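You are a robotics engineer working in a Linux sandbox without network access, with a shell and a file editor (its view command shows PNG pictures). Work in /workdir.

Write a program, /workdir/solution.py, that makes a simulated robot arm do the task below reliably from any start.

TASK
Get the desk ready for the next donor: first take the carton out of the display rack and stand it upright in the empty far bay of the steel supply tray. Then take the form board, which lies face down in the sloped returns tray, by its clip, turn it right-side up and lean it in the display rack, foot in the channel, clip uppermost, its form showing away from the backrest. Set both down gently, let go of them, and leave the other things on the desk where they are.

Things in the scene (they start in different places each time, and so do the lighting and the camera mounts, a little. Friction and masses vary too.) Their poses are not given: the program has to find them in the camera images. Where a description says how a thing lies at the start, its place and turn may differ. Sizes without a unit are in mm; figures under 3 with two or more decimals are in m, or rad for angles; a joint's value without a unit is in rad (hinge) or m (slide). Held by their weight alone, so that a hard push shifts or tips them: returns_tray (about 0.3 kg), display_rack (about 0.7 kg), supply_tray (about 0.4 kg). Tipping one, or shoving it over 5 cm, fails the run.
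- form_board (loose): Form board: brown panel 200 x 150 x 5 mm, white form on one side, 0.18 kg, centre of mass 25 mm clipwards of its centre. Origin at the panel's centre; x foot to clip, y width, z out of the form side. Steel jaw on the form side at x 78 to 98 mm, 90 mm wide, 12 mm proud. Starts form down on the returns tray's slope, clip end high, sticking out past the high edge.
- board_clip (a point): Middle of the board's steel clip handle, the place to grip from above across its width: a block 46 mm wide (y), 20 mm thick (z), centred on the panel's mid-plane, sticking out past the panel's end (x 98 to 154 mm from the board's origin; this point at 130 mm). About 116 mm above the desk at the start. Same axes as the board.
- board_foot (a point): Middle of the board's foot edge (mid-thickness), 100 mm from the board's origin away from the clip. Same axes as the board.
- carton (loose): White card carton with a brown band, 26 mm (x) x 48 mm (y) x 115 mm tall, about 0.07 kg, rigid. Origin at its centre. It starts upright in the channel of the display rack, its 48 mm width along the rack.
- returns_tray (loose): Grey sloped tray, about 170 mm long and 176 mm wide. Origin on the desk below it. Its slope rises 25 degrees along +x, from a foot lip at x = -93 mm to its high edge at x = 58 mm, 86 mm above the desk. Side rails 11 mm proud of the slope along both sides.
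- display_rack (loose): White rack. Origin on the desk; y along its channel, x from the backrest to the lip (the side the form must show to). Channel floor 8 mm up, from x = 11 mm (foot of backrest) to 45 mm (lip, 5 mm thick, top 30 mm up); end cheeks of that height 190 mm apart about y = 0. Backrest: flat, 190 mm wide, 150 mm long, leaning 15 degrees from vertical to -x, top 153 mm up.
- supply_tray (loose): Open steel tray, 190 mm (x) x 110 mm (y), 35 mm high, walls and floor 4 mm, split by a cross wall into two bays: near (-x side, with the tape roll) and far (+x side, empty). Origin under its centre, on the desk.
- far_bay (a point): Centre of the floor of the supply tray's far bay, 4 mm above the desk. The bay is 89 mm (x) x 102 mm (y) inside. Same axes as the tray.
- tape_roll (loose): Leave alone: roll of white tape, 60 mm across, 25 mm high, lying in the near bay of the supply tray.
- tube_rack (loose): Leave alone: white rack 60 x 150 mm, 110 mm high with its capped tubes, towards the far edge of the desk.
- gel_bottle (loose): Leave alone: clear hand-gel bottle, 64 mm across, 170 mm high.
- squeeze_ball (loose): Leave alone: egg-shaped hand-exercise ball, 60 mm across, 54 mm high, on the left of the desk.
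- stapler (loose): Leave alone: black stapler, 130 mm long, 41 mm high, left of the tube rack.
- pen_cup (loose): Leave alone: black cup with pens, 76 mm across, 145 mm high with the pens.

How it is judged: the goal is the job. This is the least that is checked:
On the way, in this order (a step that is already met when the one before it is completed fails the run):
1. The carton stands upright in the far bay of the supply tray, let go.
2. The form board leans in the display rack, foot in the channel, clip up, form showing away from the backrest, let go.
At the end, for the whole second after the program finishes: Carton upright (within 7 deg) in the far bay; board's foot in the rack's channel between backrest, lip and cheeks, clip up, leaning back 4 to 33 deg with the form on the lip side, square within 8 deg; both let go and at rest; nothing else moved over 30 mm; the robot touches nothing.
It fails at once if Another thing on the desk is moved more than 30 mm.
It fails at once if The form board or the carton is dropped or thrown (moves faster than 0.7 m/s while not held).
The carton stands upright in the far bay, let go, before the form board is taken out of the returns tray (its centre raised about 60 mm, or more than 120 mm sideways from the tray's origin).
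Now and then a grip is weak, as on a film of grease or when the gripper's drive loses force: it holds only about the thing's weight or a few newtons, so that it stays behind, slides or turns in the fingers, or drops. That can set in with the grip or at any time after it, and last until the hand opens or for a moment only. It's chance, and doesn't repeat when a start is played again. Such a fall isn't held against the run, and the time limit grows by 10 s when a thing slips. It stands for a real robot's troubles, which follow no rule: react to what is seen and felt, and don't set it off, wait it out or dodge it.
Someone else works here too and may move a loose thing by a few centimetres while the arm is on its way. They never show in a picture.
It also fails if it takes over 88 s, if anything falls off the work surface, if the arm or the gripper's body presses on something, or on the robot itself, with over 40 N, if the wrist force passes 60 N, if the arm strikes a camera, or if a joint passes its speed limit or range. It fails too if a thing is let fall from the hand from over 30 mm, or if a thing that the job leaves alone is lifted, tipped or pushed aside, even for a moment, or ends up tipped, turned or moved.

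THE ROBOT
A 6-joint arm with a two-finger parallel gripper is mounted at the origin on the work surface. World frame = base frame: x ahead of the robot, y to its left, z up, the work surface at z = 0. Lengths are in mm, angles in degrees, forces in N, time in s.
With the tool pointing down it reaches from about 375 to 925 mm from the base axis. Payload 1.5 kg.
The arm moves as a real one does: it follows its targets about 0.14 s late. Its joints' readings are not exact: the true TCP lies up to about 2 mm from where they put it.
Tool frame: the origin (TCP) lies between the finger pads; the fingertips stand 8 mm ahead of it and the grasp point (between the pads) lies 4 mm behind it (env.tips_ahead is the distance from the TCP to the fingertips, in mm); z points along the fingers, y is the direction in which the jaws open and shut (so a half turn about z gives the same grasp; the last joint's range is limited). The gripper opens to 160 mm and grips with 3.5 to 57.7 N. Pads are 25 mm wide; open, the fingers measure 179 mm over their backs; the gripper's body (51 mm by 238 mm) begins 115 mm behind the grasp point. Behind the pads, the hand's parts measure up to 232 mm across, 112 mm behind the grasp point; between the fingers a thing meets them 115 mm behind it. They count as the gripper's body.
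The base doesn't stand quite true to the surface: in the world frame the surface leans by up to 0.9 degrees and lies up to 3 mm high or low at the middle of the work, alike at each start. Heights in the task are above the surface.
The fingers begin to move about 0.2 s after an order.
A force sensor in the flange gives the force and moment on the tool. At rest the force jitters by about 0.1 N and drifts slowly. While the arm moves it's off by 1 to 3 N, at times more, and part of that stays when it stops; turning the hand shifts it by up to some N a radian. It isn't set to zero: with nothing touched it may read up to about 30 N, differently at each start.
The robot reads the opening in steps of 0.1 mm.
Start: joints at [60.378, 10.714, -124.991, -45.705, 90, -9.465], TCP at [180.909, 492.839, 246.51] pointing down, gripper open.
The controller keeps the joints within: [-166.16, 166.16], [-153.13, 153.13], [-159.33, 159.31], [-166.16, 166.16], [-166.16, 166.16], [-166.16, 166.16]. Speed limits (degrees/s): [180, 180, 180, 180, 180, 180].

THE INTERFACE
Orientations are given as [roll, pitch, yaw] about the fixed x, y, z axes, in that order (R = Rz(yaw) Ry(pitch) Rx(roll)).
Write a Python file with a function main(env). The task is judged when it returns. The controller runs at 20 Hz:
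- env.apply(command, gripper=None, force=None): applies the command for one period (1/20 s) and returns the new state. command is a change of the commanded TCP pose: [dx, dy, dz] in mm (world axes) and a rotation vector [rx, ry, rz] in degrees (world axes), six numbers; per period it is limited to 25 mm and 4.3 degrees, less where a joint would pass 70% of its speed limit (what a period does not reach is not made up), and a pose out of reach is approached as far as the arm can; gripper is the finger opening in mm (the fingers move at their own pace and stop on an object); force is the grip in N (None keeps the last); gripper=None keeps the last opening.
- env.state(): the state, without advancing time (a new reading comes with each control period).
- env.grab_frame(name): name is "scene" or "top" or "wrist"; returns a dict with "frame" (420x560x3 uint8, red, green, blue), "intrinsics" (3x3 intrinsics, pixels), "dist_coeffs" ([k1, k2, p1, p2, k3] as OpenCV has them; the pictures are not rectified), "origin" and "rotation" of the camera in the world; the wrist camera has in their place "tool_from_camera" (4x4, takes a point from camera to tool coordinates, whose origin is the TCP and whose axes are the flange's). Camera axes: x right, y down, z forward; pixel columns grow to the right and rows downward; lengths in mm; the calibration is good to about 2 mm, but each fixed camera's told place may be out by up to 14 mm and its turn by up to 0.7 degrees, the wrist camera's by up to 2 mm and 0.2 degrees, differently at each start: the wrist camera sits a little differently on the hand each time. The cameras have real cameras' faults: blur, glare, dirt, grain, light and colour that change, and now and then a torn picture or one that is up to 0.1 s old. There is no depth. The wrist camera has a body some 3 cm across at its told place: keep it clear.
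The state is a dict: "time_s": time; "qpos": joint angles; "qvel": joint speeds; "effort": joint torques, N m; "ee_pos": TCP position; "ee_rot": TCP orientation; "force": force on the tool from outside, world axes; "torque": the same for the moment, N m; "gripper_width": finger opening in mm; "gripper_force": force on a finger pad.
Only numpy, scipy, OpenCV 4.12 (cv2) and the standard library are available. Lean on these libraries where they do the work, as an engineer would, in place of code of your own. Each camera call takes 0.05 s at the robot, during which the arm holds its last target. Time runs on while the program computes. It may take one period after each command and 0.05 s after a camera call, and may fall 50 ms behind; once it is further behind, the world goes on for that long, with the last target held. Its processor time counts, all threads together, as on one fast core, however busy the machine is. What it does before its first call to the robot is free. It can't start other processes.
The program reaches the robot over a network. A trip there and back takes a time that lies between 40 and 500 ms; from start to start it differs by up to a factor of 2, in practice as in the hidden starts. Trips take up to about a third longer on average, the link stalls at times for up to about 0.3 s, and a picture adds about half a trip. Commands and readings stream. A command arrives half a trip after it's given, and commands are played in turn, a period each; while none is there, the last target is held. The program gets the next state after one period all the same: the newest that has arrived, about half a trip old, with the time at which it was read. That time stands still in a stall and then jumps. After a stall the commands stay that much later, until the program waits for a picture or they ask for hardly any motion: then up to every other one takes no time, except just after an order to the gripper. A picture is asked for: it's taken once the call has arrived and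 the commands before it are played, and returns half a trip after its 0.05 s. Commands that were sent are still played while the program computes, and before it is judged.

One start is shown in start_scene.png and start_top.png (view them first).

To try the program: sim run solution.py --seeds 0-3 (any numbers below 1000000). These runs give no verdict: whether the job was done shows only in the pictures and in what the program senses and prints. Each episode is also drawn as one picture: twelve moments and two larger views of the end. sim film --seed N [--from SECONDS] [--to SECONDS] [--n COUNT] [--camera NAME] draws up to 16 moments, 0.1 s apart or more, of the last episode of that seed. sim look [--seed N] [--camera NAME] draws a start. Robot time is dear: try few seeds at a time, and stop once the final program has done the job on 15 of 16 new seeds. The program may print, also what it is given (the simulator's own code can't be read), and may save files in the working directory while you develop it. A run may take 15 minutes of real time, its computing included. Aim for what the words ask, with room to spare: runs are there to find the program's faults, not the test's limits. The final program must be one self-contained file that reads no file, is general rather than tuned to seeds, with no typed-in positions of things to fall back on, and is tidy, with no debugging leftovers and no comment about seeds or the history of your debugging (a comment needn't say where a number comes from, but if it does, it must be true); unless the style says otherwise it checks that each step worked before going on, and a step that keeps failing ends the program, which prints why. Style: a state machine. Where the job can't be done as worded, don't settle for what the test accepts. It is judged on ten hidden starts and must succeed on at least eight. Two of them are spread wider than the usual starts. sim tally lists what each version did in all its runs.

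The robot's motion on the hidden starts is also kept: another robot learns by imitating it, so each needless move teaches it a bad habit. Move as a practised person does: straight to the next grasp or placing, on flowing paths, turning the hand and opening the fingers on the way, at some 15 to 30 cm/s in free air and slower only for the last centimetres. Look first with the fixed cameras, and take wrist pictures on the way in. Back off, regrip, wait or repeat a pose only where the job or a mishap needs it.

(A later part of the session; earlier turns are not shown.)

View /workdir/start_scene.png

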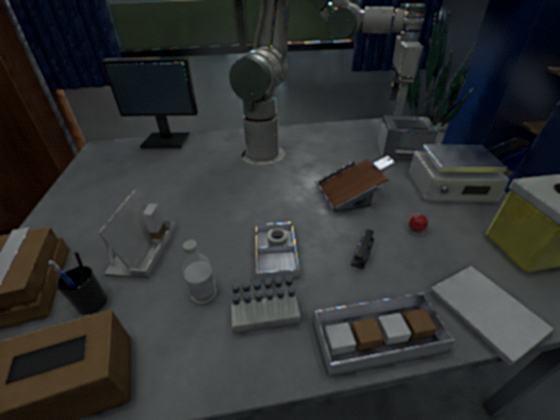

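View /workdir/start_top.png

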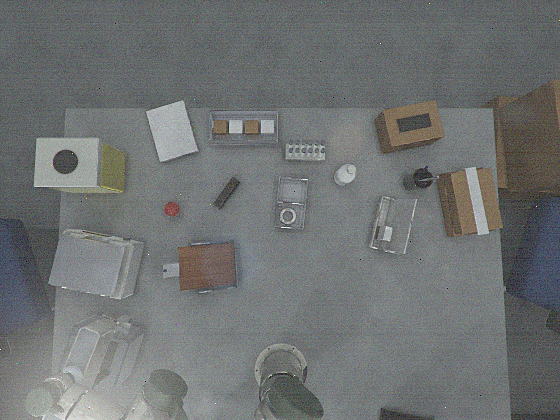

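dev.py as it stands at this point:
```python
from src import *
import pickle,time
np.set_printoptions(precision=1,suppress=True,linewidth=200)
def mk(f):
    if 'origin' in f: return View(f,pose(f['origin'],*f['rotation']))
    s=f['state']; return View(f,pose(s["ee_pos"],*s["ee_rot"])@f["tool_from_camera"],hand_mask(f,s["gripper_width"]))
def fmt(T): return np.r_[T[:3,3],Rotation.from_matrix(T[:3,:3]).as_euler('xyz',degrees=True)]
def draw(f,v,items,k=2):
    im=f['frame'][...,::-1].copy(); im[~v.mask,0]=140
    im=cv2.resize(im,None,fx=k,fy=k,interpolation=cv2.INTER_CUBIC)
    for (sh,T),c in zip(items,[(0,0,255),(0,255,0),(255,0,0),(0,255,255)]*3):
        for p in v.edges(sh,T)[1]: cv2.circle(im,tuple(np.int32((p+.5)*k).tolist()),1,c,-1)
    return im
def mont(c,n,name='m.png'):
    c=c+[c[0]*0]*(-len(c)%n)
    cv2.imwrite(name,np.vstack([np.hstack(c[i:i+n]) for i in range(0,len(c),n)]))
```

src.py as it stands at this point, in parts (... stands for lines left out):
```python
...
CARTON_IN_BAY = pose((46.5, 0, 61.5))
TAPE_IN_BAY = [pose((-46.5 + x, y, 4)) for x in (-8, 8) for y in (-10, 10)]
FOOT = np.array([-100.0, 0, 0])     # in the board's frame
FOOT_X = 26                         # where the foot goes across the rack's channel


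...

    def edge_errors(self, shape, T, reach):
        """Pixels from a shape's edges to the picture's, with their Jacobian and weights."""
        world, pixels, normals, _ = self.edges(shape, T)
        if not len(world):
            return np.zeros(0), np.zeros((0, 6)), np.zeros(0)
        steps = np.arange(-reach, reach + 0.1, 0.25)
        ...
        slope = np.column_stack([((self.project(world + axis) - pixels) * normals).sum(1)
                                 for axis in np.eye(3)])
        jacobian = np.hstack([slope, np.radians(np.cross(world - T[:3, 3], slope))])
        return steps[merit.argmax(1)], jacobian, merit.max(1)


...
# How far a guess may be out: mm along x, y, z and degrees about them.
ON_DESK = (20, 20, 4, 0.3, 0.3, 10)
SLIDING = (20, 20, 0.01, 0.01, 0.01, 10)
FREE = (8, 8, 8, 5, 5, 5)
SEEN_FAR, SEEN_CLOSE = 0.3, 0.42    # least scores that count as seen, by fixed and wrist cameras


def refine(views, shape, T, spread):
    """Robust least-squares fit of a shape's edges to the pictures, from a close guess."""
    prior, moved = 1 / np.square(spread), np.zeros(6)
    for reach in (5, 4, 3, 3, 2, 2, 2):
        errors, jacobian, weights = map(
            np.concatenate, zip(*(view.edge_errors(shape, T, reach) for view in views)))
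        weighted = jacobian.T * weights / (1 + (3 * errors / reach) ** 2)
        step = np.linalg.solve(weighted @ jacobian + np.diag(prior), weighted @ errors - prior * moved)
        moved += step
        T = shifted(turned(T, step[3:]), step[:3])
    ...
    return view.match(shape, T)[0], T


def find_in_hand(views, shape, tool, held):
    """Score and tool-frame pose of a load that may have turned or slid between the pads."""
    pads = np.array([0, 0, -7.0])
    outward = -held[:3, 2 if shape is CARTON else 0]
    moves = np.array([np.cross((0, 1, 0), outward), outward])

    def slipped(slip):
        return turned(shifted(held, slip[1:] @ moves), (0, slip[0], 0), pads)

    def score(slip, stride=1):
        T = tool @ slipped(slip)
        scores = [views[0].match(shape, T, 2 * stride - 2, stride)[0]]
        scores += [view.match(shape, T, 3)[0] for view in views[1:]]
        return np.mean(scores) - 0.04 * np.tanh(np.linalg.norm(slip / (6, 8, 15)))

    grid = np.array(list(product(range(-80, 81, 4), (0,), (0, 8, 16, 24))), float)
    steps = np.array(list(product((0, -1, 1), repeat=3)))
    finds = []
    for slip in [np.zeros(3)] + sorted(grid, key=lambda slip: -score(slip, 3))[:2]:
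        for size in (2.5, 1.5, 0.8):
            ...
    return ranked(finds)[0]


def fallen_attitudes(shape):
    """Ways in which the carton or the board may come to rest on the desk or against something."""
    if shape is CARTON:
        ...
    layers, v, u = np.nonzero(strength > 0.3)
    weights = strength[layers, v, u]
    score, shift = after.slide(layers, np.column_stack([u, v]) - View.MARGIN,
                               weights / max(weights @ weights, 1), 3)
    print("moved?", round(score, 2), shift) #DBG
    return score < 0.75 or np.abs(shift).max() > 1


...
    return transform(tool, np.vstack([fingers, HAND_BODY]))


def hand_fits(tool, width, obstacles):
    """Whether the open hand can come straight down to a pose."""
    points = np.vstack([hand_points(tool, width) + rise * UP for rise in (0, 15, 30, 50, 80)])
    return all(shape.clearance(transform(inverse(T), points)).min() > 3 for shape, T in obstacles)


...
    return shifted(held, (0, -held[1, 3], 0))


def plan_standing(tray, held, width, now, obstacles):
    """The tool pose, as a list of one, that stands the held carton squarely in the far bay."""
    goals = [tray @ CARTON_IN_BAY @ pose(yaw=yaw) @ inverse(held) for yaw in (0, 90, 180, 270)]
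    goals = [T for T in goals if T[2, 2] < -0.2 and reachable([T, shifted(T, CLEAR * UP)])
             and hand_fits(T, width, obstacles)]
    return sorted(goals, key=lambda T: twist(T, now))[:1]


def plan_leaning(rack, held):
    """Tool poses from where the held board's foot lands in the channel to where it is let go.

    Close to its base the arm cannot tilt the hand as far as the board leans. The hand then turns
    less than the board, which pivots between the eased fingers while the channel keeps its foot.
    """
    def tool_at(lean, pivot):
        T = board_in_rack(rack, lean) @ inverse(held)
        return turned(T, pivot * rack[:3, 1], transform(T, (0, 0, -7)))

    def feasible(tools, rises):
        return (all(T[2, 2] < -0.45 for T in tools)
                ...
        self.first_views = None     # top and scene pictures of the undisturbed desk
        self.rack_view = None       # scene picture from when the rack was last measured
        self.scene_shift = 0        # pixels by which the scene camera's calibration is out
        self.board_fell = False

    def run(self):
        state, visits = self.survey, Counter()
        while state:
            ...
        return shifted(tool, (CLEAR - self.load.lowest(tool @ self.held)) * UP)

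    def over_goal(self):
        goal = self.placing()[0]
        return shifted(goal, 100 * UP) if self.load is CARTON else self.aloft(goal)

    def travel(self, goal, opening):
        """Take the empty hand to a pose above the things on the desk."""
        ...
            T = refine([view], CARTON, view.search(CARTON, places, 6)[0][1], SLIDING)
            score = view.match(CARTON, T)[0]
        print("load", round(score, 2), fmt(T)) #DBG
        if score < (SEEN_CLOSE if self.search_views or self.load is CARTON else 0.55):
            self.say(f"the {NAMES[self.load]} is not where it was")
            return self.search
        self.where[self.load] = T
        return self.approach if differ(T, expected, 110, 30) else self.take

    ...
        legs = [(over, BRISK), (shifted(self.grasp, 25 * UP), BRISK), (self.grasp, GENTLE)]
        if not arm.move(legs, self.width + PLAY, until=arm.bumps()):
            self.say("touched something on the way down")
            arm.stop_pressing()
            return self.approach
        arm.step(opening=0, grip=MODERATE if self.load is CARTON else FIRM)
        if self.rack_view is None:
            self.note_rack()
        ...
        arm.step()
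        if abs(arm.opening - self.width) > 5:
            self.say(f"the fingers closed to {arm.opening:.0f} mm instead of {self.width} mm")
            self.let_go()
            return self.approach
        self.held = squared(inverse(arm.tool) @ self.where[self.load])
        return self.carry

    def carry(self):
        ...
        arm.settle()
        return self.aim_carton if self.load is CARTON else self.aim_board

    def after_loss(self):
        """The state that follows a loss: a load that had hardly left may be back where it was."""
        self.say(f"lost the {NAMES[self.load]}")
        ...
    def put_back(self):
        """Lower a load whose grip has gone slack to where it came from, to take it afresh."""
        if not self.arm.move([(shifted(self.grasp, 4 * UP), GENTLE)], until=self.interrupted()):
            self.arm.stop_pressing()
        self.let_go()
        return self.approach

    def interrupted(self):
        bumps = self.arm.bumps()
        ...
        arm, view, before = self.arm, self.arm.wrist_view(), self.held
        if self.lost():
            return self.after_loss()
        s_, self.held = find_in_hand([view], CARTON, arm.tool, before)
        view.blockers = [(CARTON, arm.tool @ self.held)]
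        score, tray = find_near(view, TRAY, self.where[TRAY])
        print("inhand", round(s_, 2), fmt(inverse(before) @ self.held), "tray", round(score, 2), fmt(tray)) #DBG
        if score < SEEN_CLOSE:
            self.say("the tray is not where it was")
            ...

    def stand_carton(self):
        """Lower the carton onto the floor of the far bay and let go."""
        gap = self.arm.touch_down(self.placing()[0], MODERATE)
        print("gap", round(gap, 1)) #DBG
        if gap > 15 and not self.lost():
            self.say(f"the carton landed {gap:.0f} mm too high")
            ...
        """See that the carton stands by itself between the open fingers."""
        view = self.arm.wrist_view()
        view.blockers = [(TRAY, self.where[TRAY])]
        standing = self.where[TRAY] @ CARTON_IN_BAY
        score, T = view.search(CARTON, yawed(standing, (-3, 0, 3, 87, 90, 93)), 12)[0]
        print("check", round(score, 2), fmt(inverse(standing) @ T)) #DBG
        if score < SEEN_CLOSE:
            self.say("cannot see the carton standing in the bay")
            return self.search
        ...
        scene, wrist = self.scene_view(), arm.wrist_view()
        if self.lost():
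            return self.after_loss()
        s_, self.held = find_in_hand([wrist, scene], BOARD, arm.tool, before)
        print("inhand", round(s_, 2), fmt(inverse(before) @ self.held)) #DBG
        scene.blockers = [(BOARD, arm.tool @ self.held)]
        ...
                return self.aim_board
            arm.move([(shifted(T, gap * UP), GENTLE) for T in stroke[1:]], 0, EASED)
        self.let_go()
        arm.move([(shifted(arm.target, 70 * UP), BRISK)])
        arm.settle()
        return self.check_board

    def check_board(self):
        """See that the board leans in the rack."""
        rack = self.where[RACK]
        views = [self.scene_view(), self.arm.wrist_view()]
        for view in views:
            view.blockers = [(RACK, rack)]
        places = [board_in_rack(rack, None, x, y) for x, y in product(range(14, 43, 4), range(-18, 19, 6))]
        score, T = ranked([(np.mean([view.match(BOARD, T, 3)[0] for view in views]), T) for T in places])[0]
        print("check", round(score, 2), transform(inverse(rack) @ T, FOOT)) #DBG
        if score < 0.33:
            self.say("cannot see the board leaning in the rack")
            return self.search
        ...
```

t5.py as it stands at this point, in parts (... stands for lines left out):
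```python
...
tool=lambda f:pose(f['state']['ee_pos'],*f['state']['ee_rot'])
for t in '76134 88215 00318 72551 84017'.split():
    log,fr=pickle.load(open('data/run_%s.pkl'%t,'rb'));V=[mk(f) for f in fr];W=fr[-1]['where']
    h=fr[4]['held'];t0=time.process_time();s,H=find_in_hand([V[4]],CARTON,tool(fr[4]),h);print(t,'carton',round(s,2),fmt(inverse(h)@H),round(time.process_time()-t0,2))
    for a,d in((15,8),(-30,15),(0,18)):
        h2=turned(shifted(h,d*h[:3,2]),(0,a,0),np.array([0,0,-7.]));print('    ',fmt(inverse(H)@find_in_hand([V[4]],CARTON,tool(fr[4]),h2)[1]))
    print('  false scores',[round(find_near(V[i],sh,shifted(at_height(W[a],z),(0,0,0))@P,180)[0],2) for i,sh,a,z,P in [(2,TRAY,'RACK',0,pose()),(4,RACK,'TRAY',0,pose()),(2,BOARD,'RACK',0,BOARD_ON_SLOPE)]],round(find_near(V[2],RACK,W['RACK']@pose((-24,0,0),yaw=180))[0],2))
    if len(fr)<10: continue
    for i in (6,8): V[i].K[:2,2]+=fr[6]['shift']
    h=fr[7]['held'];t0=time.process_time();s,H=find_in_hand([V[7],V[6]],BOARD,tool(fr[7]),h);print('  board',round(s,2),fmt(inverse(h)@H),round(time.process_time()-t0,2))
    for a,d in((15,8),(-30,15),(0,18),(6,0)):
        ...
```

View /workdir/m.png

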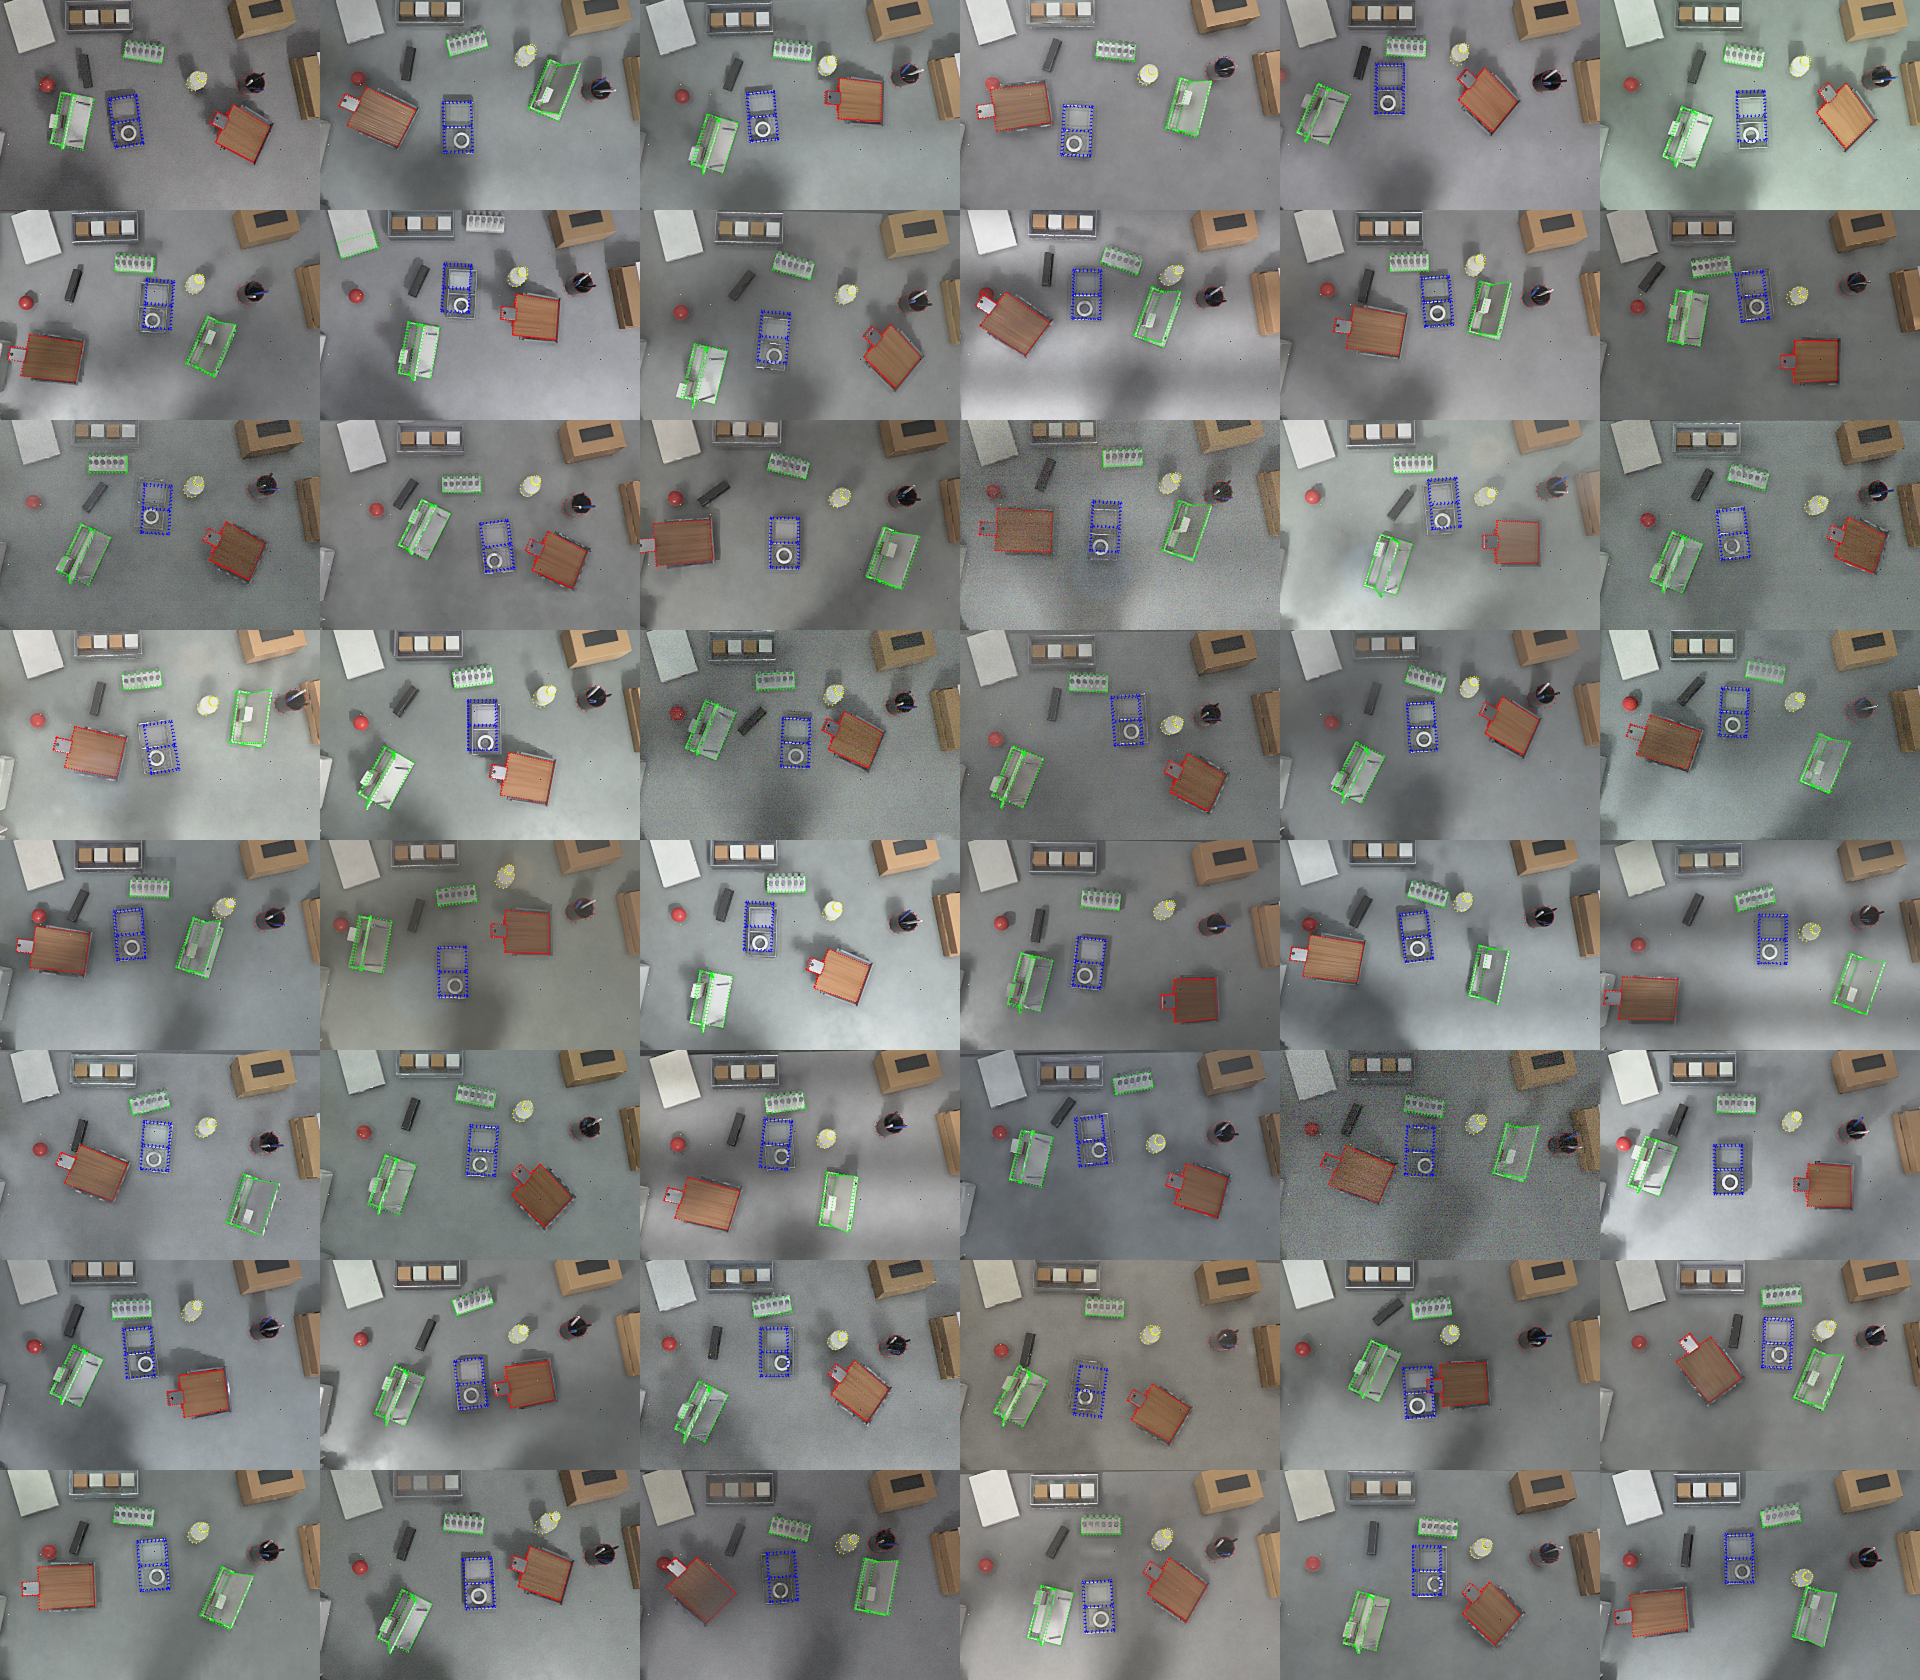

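```bash
cd /workdir; cat > ed.py <<'E'
def edit(*pairs,f='src.py'):
    s=open(f).read()
    for a,b in zip(pairs[::2],pairs[1::2]):
        assert s.count(a)==1,(s.count(a),a)
        s=s.replace(a,b)
    open(f,'w').write(s)
E
python3 - <<'E'
from ed import edit
edit('''def refine(views, shape, T, spread):
    """Robust least-squares fit of a shape's edges to the pictures, from a close guess."""
    prior, moved = 1 / np.square(spread), np.zeros(6)
''','''def refine(views, shape, T, spread, axes=np.eye(3)):
    """Robust least-squares fit of a shape's edges to the pictures, from a close guess."""
    axes = np.kron(np.eye(2), axes)
    prior, moved = axes / np.square(spread) @ axes.T, np.zeros(6)
''',"np.diag(prior), weighted @ errors - prior * moved","prior, weighted @ errors - prior @ moved",
"FREE = (8,","IN_HAND = (3, 0.3, 3, 0.1, 1.5, 0.1)\nFREE = (8,",
'''        world, pixels, normals, _ = self.edges(shape, T)
        if not len''','''        world, pixels, normals, lengths = self.edges(shape, T)
        if not len''',"jacobian, merit.max(1)","jacobian, merit.max(1) * np.clip(lengths / lengths.mean(), 0, 1.5)")
s=open('src.py').read()
a=s.index('def find_in_hand');b=s.index('def fallen_att')
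s=s[:a]+'''def find_in_hand(views, shape, tool, held):
    """The tool-frame pose of a load that may have turned or slid between the pads."""
    outward = -held[:3, 2 if shape is CARTON else 0]

    def score(T, stride):
        scores = [views[0].match(shape, T, stride ** 2, stride)[0]]
        scores += [view.match(shape, T, 3, stride)[0] for view in views[1:]]
        change = np.hypot(distance(T, tool @ held) / 20, np.linalg.norm(turn_between(T, tool @ held)) / 6)
        return np.mean(scores) - 0.04 * np.tanh(change)

    guesses = [tool @ turned(shifted(held, slide * outward), (0, turn, 0), PADS)
               for turn, slide in product(range(-80, 81, 4), (0, 9, 18, 27))]
    starts = [tool @ held] + sorted(guesses, key=lambda T: -score(T, 2))[:5]
    fits = [refine(views[:1], shape, T, IN_HAND, tool[:3, :3]) for T in starts]
    return inverse(tool) @ max(fits, key=lambda T: score(T, 1))


'''+s[b:]
a=s.index('def plan_standing');b=s.index('def plan_leaning')
s=s[:a]+'''def plan_standing(tray, held, width, now, obstacles):
    """The tool pose, as a list of one, that stands the held carton squarely in the far bay.

    It goes in the middle of the bay, or to one side if something hangs over the tray.
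    """
    column = np.vstack([CARTON.corners * (1, 1, 0) + height * UP for height in (30, 57, 90)])
    overhanging = [item for item in obstacles if item[0] is not TRAY]
    options = []
    for yaw, side in product((0, 90, 180, 270), (0, -1, 1)):
        place = tray @ CARTON_IN_BAY @ pose((0, side * (24 if yaw % 180 else 13), 0), yaw=yaw)
        tool = place @ inverse(held)
        if tool[2, 2] < -0.2 and reachable([tool, shifted(tool, CLEAR * UP)]):
            room = min(45, clearance(transform(place, column), overhanging))
            options.append((room - 4 * abs(side) - twist(tool, now) / 3, tool))
    return next(([tool] for _, tool in ranked(options) if hand_fits(tool, width, obstacles)), [])


'''+s[b:]
open('src.py','w').write(s)
edit('''def hand_fits(''','''def clearance(points, obstacles):
    return min(shape.clearance(transform(inverse(T), points)).min() for shape, T in obstacles)


def hand_fits(''',"all(shape.clearance(transform(inverse(T), points)).min() > 3 for shape, T in obstacles)","clearance(points, obstacles) > 3",
"transform(T, (0, 0, -7))","transform(T, PADS)",
"FOOT_X = 26  ","PADS = np.array([0, 0, -7.0])       # in the tool frame: the point about which a held thing pivots\nFOOT_X = 26  ",
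"s_, self.held = find_in_hand([view]","self.held = find_in_hand([view]","s_, self.held = find_in_hand([wrist","self.held = find_in_hand([wrist",
'round(s_, 2), fmt(inverse(before) @ self.held), "tray"','fmt(inverse(before) @ self.held), "tray"','round(s_, 2), ','',
"weights / max(weights @ weights, 1), 3)","weights / max(weights @ weights, 1), 18)","score < 0.75 or","score < 0.6 or",
'''        gap = self.arm.touch_down(self.placing()[0], MODERATE)
''','''        goal = self.placing()[0]
        gap = self.arm.touch_down(goal, MODERATE)
''','''        self.let_go()
        return self.check_carton''','''        self.where[CARTON] = goal @ self.held
        self.let_go()
        return self.check_carton''',
'''        standing = self.where[TRAY] @ CARTON_IN_BAY
        score, T = view.search(CARTON, yawed(standing, (-3, 0, 3, 87, 90, 93)), 12)[0]
        print("check", round(score, 2), fmt(inverse(standing) @ T)) #DBG
        if score < SEEN_CLOSE:''','''        _, T = view.search(CARTON, yawed(self.where[CARTON], (-3, 0, 3)), 8, 2)[0]
        T = refine([view], CARTON, T, ON_DESK)
        print("check", round(view.match(CARTON, T, 1)[0], 2), fmt(inverse(self.where[CARTON]) @ T)) #DBG
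        if view.match(CARTON, T, 1)[0] < SEEN_AGAIN or not stands_in_bay(T, self.where[TRAY]):''',
"SEEN_FAR, SEEN_CLOSE = 0.3, 0.42    # least scores that count as seen, by fixed and wrist cameras",
"# The least scores that count as seen: by the fixed cameras, by the wrist camera, and where just put.\nSEEN_FAR, SEEN_CLOSE, SEEN_AGAIN = 0.28, 0.42, 0.34",
'''        arm.move([(shifted(arm.target, 70 * UP), BRISK)])
''','''        retreats = [shifted(arm.target, 70 * unit(UP - share * arm.target[:3, 2])) for share in (4, 1, 0)]
        arm.move([(next((T for T in retreats if reachable([T])), retreats[-1]), BRISK)])
''','''        score, T = ranked([(np.mean([view.match(BOARD, T, 3)[0] for view in views]), T) for T in places])[0]
''','''        score, T = ranked([(0.3 * scene.match(BOARD, T, 3)[0] + 0.7 * wrist.match(BOARD, T, 4)[0], T)
                           for T in places])[0]
''','''        views = [self.scene_view(), self.arm.wrist_view()]
        for view in views:
            view.blockers = [(RACK, rack)]
''','''        scene, wrist = self.scene_view(), self.arm.wrist_view()
        scene.blockers = wrist.blockers = [(RACK, rack)]
''',"if score < 0.33:","if score < SEEN_AGAIN:",
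'''        if score < (SEEN_CLOSE if self.search_views or self.load is CARTON else 0.55):
            self.say(f"the {NAMES[self.load]} is not where it was")
            return self.search
''','''        first_score = 0 if self.search_views else self.first_scores.setdefault(self.load, score)
        if score < max(SEEN_CLOSE, first_score - 0.1):
            self.say(f"the {NAMES[self.load]} does not lie as it did")
            return self.search
        if self.load is BOARD and not self.search_views:
            self.where[RETURNS_TRAY] = T @ inverse(BOARD_ON_SLOPE)
''','''        self.board_fell = False

''','''        self.first_scores = {}      # shape -> how well it matched in its holder
        self.missed = False         # whether the last try at a grasp failed
        self.board_fell = False     # whether the board has fallen near the carton

''','''            arm.stop_pressing()
            return self.approach
''','''            arm.stop_pressing()
            return self.after_miss()
''','''            self.let_go()
            return self.approach
        self.held = squared(inverse(arm.tool) @ self.where[self.load])
''','''            self.let_go()
            return self.after_miss()
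        self.held, self.missed = squared(inverse(arm.tool) @ self.where[self.load]), False
''','''    def after_loss(self):''','''    def after_miss(self):
        """The state that follows a failed grasp: another look, then a wider search."""
        self.missed = not self.missed
        return self.approach if self.missed else self.search

    def after_loss(self):''')
E
sed -i 's/s,H=find_in_hand/s=0;H=find_in_hand/g; s/h2)\[1\])/h2))/' t5.py; OMP_NUM_THREADS=1 python3 t5.py | grep -v -e check -e false
cat > t7.py <<'E'
from dev import *
from multiprocessing import Pool
def one(seed):
    r=np.random.default_rng(seed);U=r.uniform;sd=1 if seed%2 else -1
    rk=(U(330,650),sd*U(150,470),U(50,92));bd=(U(340,630),-sd*U(200,470),U(30,110));tr=(U(430,680),U(-40,40),U(-12,12))
    class E:
        q=[]
        def apply(s,c,**k): s.q.append(joints(j.arm.target[None])[0]);assert np.linalg.norm(c[:3])<25 and np.linalg.norm(c[3:])<4.3
        def state(s): return dict(gripper_width=80,gripper_force=60,time_s=0)
    e=E();e.q=[];j=Job(e);j.arm.grip=20
    j.where={RACK:pose((*rk[:2],0),yaw=rk[2]),TRAY:pose((*tr[:2],0),yaw=tr[2]),RETURNS_TRAY:pose((*bd[:2],0),yaw=bd[2])}
    j.where[BOARD]=j.where[RETURNS_TRAY]@BOARD_ON_SLOPE;j.where[CARTON]=j.where[RACK]@CARTON_IN_CHANNEL[r.integers(1,14)]
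    if np.hypot(*rk[:2])<400: return None
    info=[]
    try:
        for j.load in (CARTON,BOARD):
            g,j.width=j.choose_grasp();j.travel(at_height(g,max(g[2,3]+130,220)),130);j.arm.move([(g,BRISK)]);j.held=inverse(g)@j.where[j.load];j.carry();p=j.placing();j.arm.move([(T,BRISK) for T in p]);j.where[j.load]=p[0]@j.held
            info+=[coordinates(T)[4:].round() for T in (g,p[0],p[-1])]
    except Stop as x: return 'STOP %s %s %s %s'%(x,np.round(rk),np.round(bd),info)
    q=np.array(e.q)
    odd=abs(info[0][1]-rk[2])>2 or abs(info[3][1]-bd[2])>2 or info[3][0]!=30 or abs(np.diff(q,axis=0)).max()*20>120 or abs(info[1][1]-90)>20
    return ('odd %s %s %s %.0f'%(np.round(rk),np.round(bd),np.concatenate(info),abs(np.diff(q,axis=0)).max()*20)) if odd else 'ok'
res=[x for x in Pool(4).map(one,range(400)) if x]
print(len(res),res.count('ok'));print('\n'.join(x for x in res if x!='ok'))
E
OMP_NUM_THREADS=1 python3 t7.py
```

```text
76134 carton 0 [ 1.5  0.1 -6.2  0.   0.5  0. ] 0.19
     [-0.2 -0.  -0.2  0.   0.1  0. ]
     [-1.1 -0.1 -3.6  0.  -1.6  0. ]
     [-0.  0. -0. -0. -0.  0.]
  board 0 [ 0.5 -0.  -0.9  0.  -0.2 -0. ] 0.23
     [-0.9 -0.   0.2  0.  -0.1 -0. ]
     [-3.3  0.   4.3  0.   2.   0. ]
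     [-0. -0. -0. -0.  0. -0.]
     [ 1.8  0.   2.1 -0.   1.2  0. ]
moved? 0.85 [0. 0.]
moved? 0.85 [0. 0.]
   rolled moved? 0.85 [8. 0.]
   rolled moved? 0.85 [0. 5.]
   rolled moved? 0.85 [-5.  6.]
88215 carton 0 [ 1.1  0.1  0.7 -0.  -0.2 -0. ] 0.13
     [-0.  0.  0. -0.  0. -0.]
     [-0.2  0.  -0.3 -0.  -0.  -0. ]
     [ 0.  0.  0.  0.  0. -0.]
  board 0 [ 0.3  0.  -1.1 -0.  -0.7  0. ] 0.24
     [-0.3 -0.   0.   0.  -0.  -0. ]
     [-0.6 -0.   4.   0.   2.2 -0. ]
     [ 0.  0. -0.  0.  0.  0.]
     [ 0.7  0.   4.3  0.   2.5 -0. ]
moved? 0.87 [0. 0.]
moved? 0.89 [0. 0.]
   rolled moved? 0.87 [8. 0.]
   rolled moved? 0.87 [0. 5.]
   rolled moved? 0.87 [-5.  6.]
00318 carton 0 [-5.2  0.  -2.2  0.   3.9  0. ] 0.13
     [ 1.7  0.1  3.4 -0.   0.8 -0. ]
     [ 6.5  0.1  3.5 -0.  -4.6 -0. ]
     [-0.  0.  0.  0.  0.  0.]
  board 0 [-0.6  0.  -1.2  0.  -0.6 -0. ] 0.23
     [-0.2 -0.   0.   0.  -0.  -0. ]
     [-1.3 -0.   5.  -0.   2.7 -0. ]
     [ 0.  0.  0. -0.  0.  0.]
     [ 0.6  0.   3.5 -0.   1.9  0. ]
moved? 0.8 [0. 0.]
moved? 0.86 [0. 0.]
   rolled moved? 0.8 [8. 0.]
   rolled moved? 0.8 [0. 5.]
   rolled moved? 0.8 [-5.  6.]
72551 carton 0 [ 1.9  0.1  3.2 -0.   0.2 -0. ] 0.14
     [-0.1 -0.  -0.1  0.  -0.   0. ]
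     [-0.4 -0.  -1.   0.  -0.3  0. ]
     [0. 0. 0. 0. 0. 0.]
84017 carton 0 [0.7 0.1 0.2 0.  0.1 0. ] 0.13
     [-0.1  0.  -0.2  0.   0.  -0. ]
     [-0.5  0.1 -0.9  0.  -0.   0. ]
     [-0. -0.  0. -0.  0. -0.]
  board 0 [ 0.8  0.  -1.   0.  -0.3  0. ] 0.24
     [-0.4 -0.  -0.   0.  -0.1 -0. ]
     [-5.6 -0.  -1.6 -0.  -1.6 -0. ]
     [-0. -0. -0. -0.  0. -0.]
     [ 1.6 -0.   1.8 -0.   1.1 -0. ]
moved? 0.73 [0. 0.]
moved? 0.7 [0. 0.]
   rolled moved? 0.73 [8. 0.]
   rolled moved? 0.73 [0. 5.]
   rolled moved? 0.72 [-5.  6.]
398 335
odd [530. 437.  83.] [ 405. -281.  100.] [ 10.  83.  10.  97.  10.  97.   0. 100. -60.  83. -59.  83.] 79
odd [ 435. -466.   63.] [569. 435.  61.] [ 10.  63.  10.  81.  10.  81.  20.  61. -45.  63. -59.  63.] 76
STOP the form board lies where the hand cannot take it [371. 310.  75.] [ 348. -240.  104.] [array([10., 75.]), array([ 10., 101.]), array([ 10., 101.])]
odd [607. 424.  84.] [ 416. -221.  106.] [ 10.  84.  10. 100.  10. 100.   0. 106. -60.  84. -59.  84.] 86
odd [465. 446.  62.] [ 357. -284.   87.] [ 10.  62.  10.  85.  10.  85.   0.  87. -45.  62. -34.  62.] 85
odd [580. 344.  80.] [ 366. -370.  108.] [ 10.  80.  10. 101.  10. 101.   0. 108. -60.  80. -59.  80.] 84
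odd [552. 355.  55.] [ 373. -376.   98.] [ 10.  55.  10.  95.  10.  95.  10.  98. -45.  55. -39.  55.] 87
odd [ 485. -230.   80.] [524. 452.  33.] [ 10.  80.  10.  89.  10.  89.  20.  33. -45.  80. -59.  80.] 96
odd [ 620. -175.   61.] [520. 452.  37.] [ 10.  61.  10.  90.  10.  90.  20.  37. -45.  61. -59.  61.] 84
odd [ 401. -316.   53.] [507. 223.  66.] [ 10.  53.  10.  10.  10.  10.  30.  66. -35.  53. -54.  53.] 70
odd [ 434. -159.   52.] [627. 433.  74.] [ 10.  52.  10.  87.  10.  87.  10.  74. -55.  52. -59.  52.] 78
odd [ 452. -382.   64.] [620. 400.  67.] [ 10.  64.  10.  97.  10.  97.  20.  67. -45.  64. -59.  64.] 81
odd [ 396. -375.   79.] [540. 379.  40.] [ 10.  79.  10.  83.  10.  83.  20.  40. -45.  79. -54.  79.] 95
odd [514. 396.  81.] [ 346. -346.  102.] [ 10.  81.  10.  85.  10.  85.   0. 102. -60.  81. -59.  81.] 88
odd [421. 441.  84.] [ 425. -425.  102.] [ 10.  84.  10.  88.  10.  88.  20. 102. -45.  84. -49.  84.] 76
odd [ 644. -163.   55.] [475. 460.  41.] [ 10.  55.  10.  86.  10.  86.  20.  41. -45.  55. -59.  55.] 82
odd [353. 198.  56.] [ 517. -324.  110.] [ 10.  56.  10.  79.  10.  79.  20. 110. -25.  56.  -4.  56.] 73
odd [548. 167.  59.] [ 393. -247.   95.] [ 10.  59.  10.  98.  10.  98.   0.  95. -50.  59. -59.  59.] 85
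odd [603. 308.  66.] [ 392. -227.   92.] [ 10.  66.  10.  86.  10.  86.   0.  92. -55.  66. -59.  66.] 85
odd [ 332. -451.   53.] [624. 233.  38.] [ 10.  53.  10.  91.  10.  91.  20.  38. -45.  53. -59.  53.] 78
odd [537. 342.  72.] [ 383. -222.  109.] [ 10.  72.  10.  93.  10.  93. -10. 109. -55.  72. -54.  72.] 81
odd [ 376. -407.   81.] [596. 426.  79.] [ 10.  81.  10. 101.  10. 101.  20.  79. -45.  81. -49.  81.] 69
odd [ 513. -401.   74.] [612. 433.  77.] [ 10.  74.  10.  80.  10.  80.  20.  77. -45.  74. -59.  74.] 71
odd [629. 324.  55.] [ 588. -303.  106.] [  10.   55.   10.   10.   10.   10.  -30.  -74.   35. -125.   44. -125.] 96
odd [414. 426.  67.] [ 397. -289.  102.] [ 10.  67.  10.  99.  10.  99.   0. 102. -45.  67. -34.  67.] 82
odd [ 416. -162.   84.] [574. 363.  58.] [ 10.  84.  10.  80.  10.  80.  20.  58. -45.  84. -59.  84.] 86
odd [ 621. -197.   89.] [592. 422.  59.] [ 10.  89.  10.  83.  10.  83.  10.  59. -55.  89. -59.  89.] 98
odd [634. 439.  79.] [ 363. -408.   90.] [ 10.  79.  10.  86.  10.  86.  20.  90. -45.  79. -59.  79.] 97
odd [ 336. -337.   87.] [548. 417.  49.] [ 10.  87.  10.  84.  10.  84.  20.  49. -45.  87. -39.  87.] 98
odd [ 612. -283.   81.] [609. 230.  31.] [ 10.  81.  10.  80.  10.  80.  20.  31. -45.  81. -59.  81.] 92
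odd [546. 344.  53.] [ 379. -348.  110.] [ 10.  53.  10.  86.  10.  86.   0. 110. -45.  53. -39.  53.] 81
odd [580. 260.  54.] [ 407. -286.   99.] [ 10.  54.  10.  95.  10.  95.  10.  99. -45.  54. -44.  54.] 90
STOP the form board lies where the hand cannot take it [421. 337.  79.] [ 343. -237.   89.] [array([10., 79.]), array([10., 81.]), array([10., 81.])]
odd [473. 271.  59.] [ 526. -288.  110.] [ 10.  59.  10.  81.  10.  81.  20. 110. -40.  59. -34.  59.] 96
odd [ 451. -375.   80.] [591. 442.  36.] [ 10.  80.  10.  91.  10.  91.  10.  36. -55.  80. -59.  80.] 101
odd [523. 288.  92.] [ 407. -377.  102.] [ 10.  92.  10.  86.  10.  86.  10. 102. -55.  92. -59.  92.] 80
odd [ 545. -374.   90.] [581. 365.  39.] [ 10.  90.  10.  97.  10.  97.  20.  39. -45.  90. -54.  90.] 84
odd [ 411. -252.   83.] [549. 408.  47.] [ 10.  83.  10.  81.  10.  81.  20.  47. -45.  83. -59.  83.] 94
odd [ 539. -384.   52.] [563. 406.  57.] [ 10.  52.  10.  89.  10.  89.  20.  57. -45.  52. -59.  52.] 76
odd [634. 465.  89.] [ 352. -433.  103.] [ 10.  89.  10.  82.  10.  82.  10. 103. -55.  89. -59.  89.] 84
odd [440. 332.  87.] [ 393. -404.   91.] [ 10.  87.  10.  99.  10.  99.  20.  91. -45.  87. -59.  87.] 96
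odd [ 599. -339.   87.] [571. 437.  34.] [ 10.  87.  10.  89.  10.  89.  10.  34. -50.  87. -54.  87.] 100
odd [438. 188.  53.] [ 511. -287.   43.] [ 10.  53.  10.  10.  10.  10.  30.  43. -30.  53. -14.  53.] 56
odd [515. 274.  84.] [ 347. -345.   91.] [ 10.  84.  10.  85.  10.  85.   0.  91. -60.  84. -59.  84.] 82
odd [626. 405.  51.] [ 352. -439.   94.] [ 10.  51.  10.  81.  10.  81.  20.  94. -45.  51. -44.  51.] 88
odd [ 649. -383.   82.] [563. 426.  64.] [ 10.  82.  10.  96.  10.  96.  20.  64. -40.  82. -44.  82.] 73
odd [343. 227.  90.] [ 353. -286.  103.] [ 10.  90.  10.  92.  10.  92. -10. 103. -40.  90. -19.  90.] 78
odd [552. 420.  63.] [ 408. -449.  103.] [ 10.  63.  10.  94.  10.  94.  20. 103. -45.  63. -44.  63.] 77
odd [558. 272.  51.] [ 549. -371.   70.] [ 10.  51.  10.  12.  10.  12.  30.  70. -35.  51. -39.  51.] 77
odd [ 571. -455.   70.] [516. 433.  43.] [ 10.  70.  10.  95.  10.  95.  20.  43. -45.  70. -54.  70.] 82
odd [ 595. -330.   83.] [533. 462.  76.] [ 10.  83.  10.  92.  10.  92.  20.  76. -45.  83. -59.  83.] 71
odd [538. 277.  84.] [ 393. -405.  109.] [ 10.  84.  10.  93.  10.  93.  10. 109. -55.  84. -59.  84.] 83
odd [420. 344.  81.] [ 395. -445.   98.] [ 10.  81.  10.  85.  10.  85.  20.  98. -45.  81. -44.  81.] 77
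odd [ 398. -353.   67.] [524. 400.  35.] [ 10.  67.  10.  86.  10.  86.  20.  35. -45.  67. -59.  67.] 94
odd [ 420. -332.   83.] [531. 453.  60.] [ 10.  83.  10.  79.  10.  79.  20.  60. -45.  83. -54.  83.] 80
odd [ 528. -205.   58.] [618. 428.  63.] [ 10.  58.  10. 100.  10. 100.  10.  63. -55.  58. -59.  58.] 74
odd [452. 305.  58.] [ 403. -368.  105.] [ 10.  58.  10.  88.  10.  88.  10. 105. -40.  58. -29.  58.] 84
odd [628. 443.  71.] [ 408. -384.  103.] [ 10.  71.  10.  86.  10.  86.  10. 103. -55.  71. -59.  71.] 78
odd [528. 334.  55.] [ 454. -210.   39.] [ 10.  55.  10.  10.  10.  10.  30.  39. -35.  55. -39.  55.] 61
odd [ 400. -158.   78.] [610. 388.  50.] [ 10.  78.  10.  93.  10.  93.  10.  50. -55.  78. -59.  78.] 101
odd [ 415. -318.   85.] [584. 340.  33.] [ 10.  85.  10.  81.  10.  81.  20.  33. -45.  85. -54.  85.] 98
odd [ 474. -458.   77.] [583. 353.  52.] [ 10.  77.  10.  82.  10.  82.  20.  52. -45.  77. -54.  77.] 75
odd [ 404. -269.   83.] [538. 452.  74.] [ 10.  83.  10.  89.  10.  89.  20.  74. -45.  83. -59.  83.] 92
```

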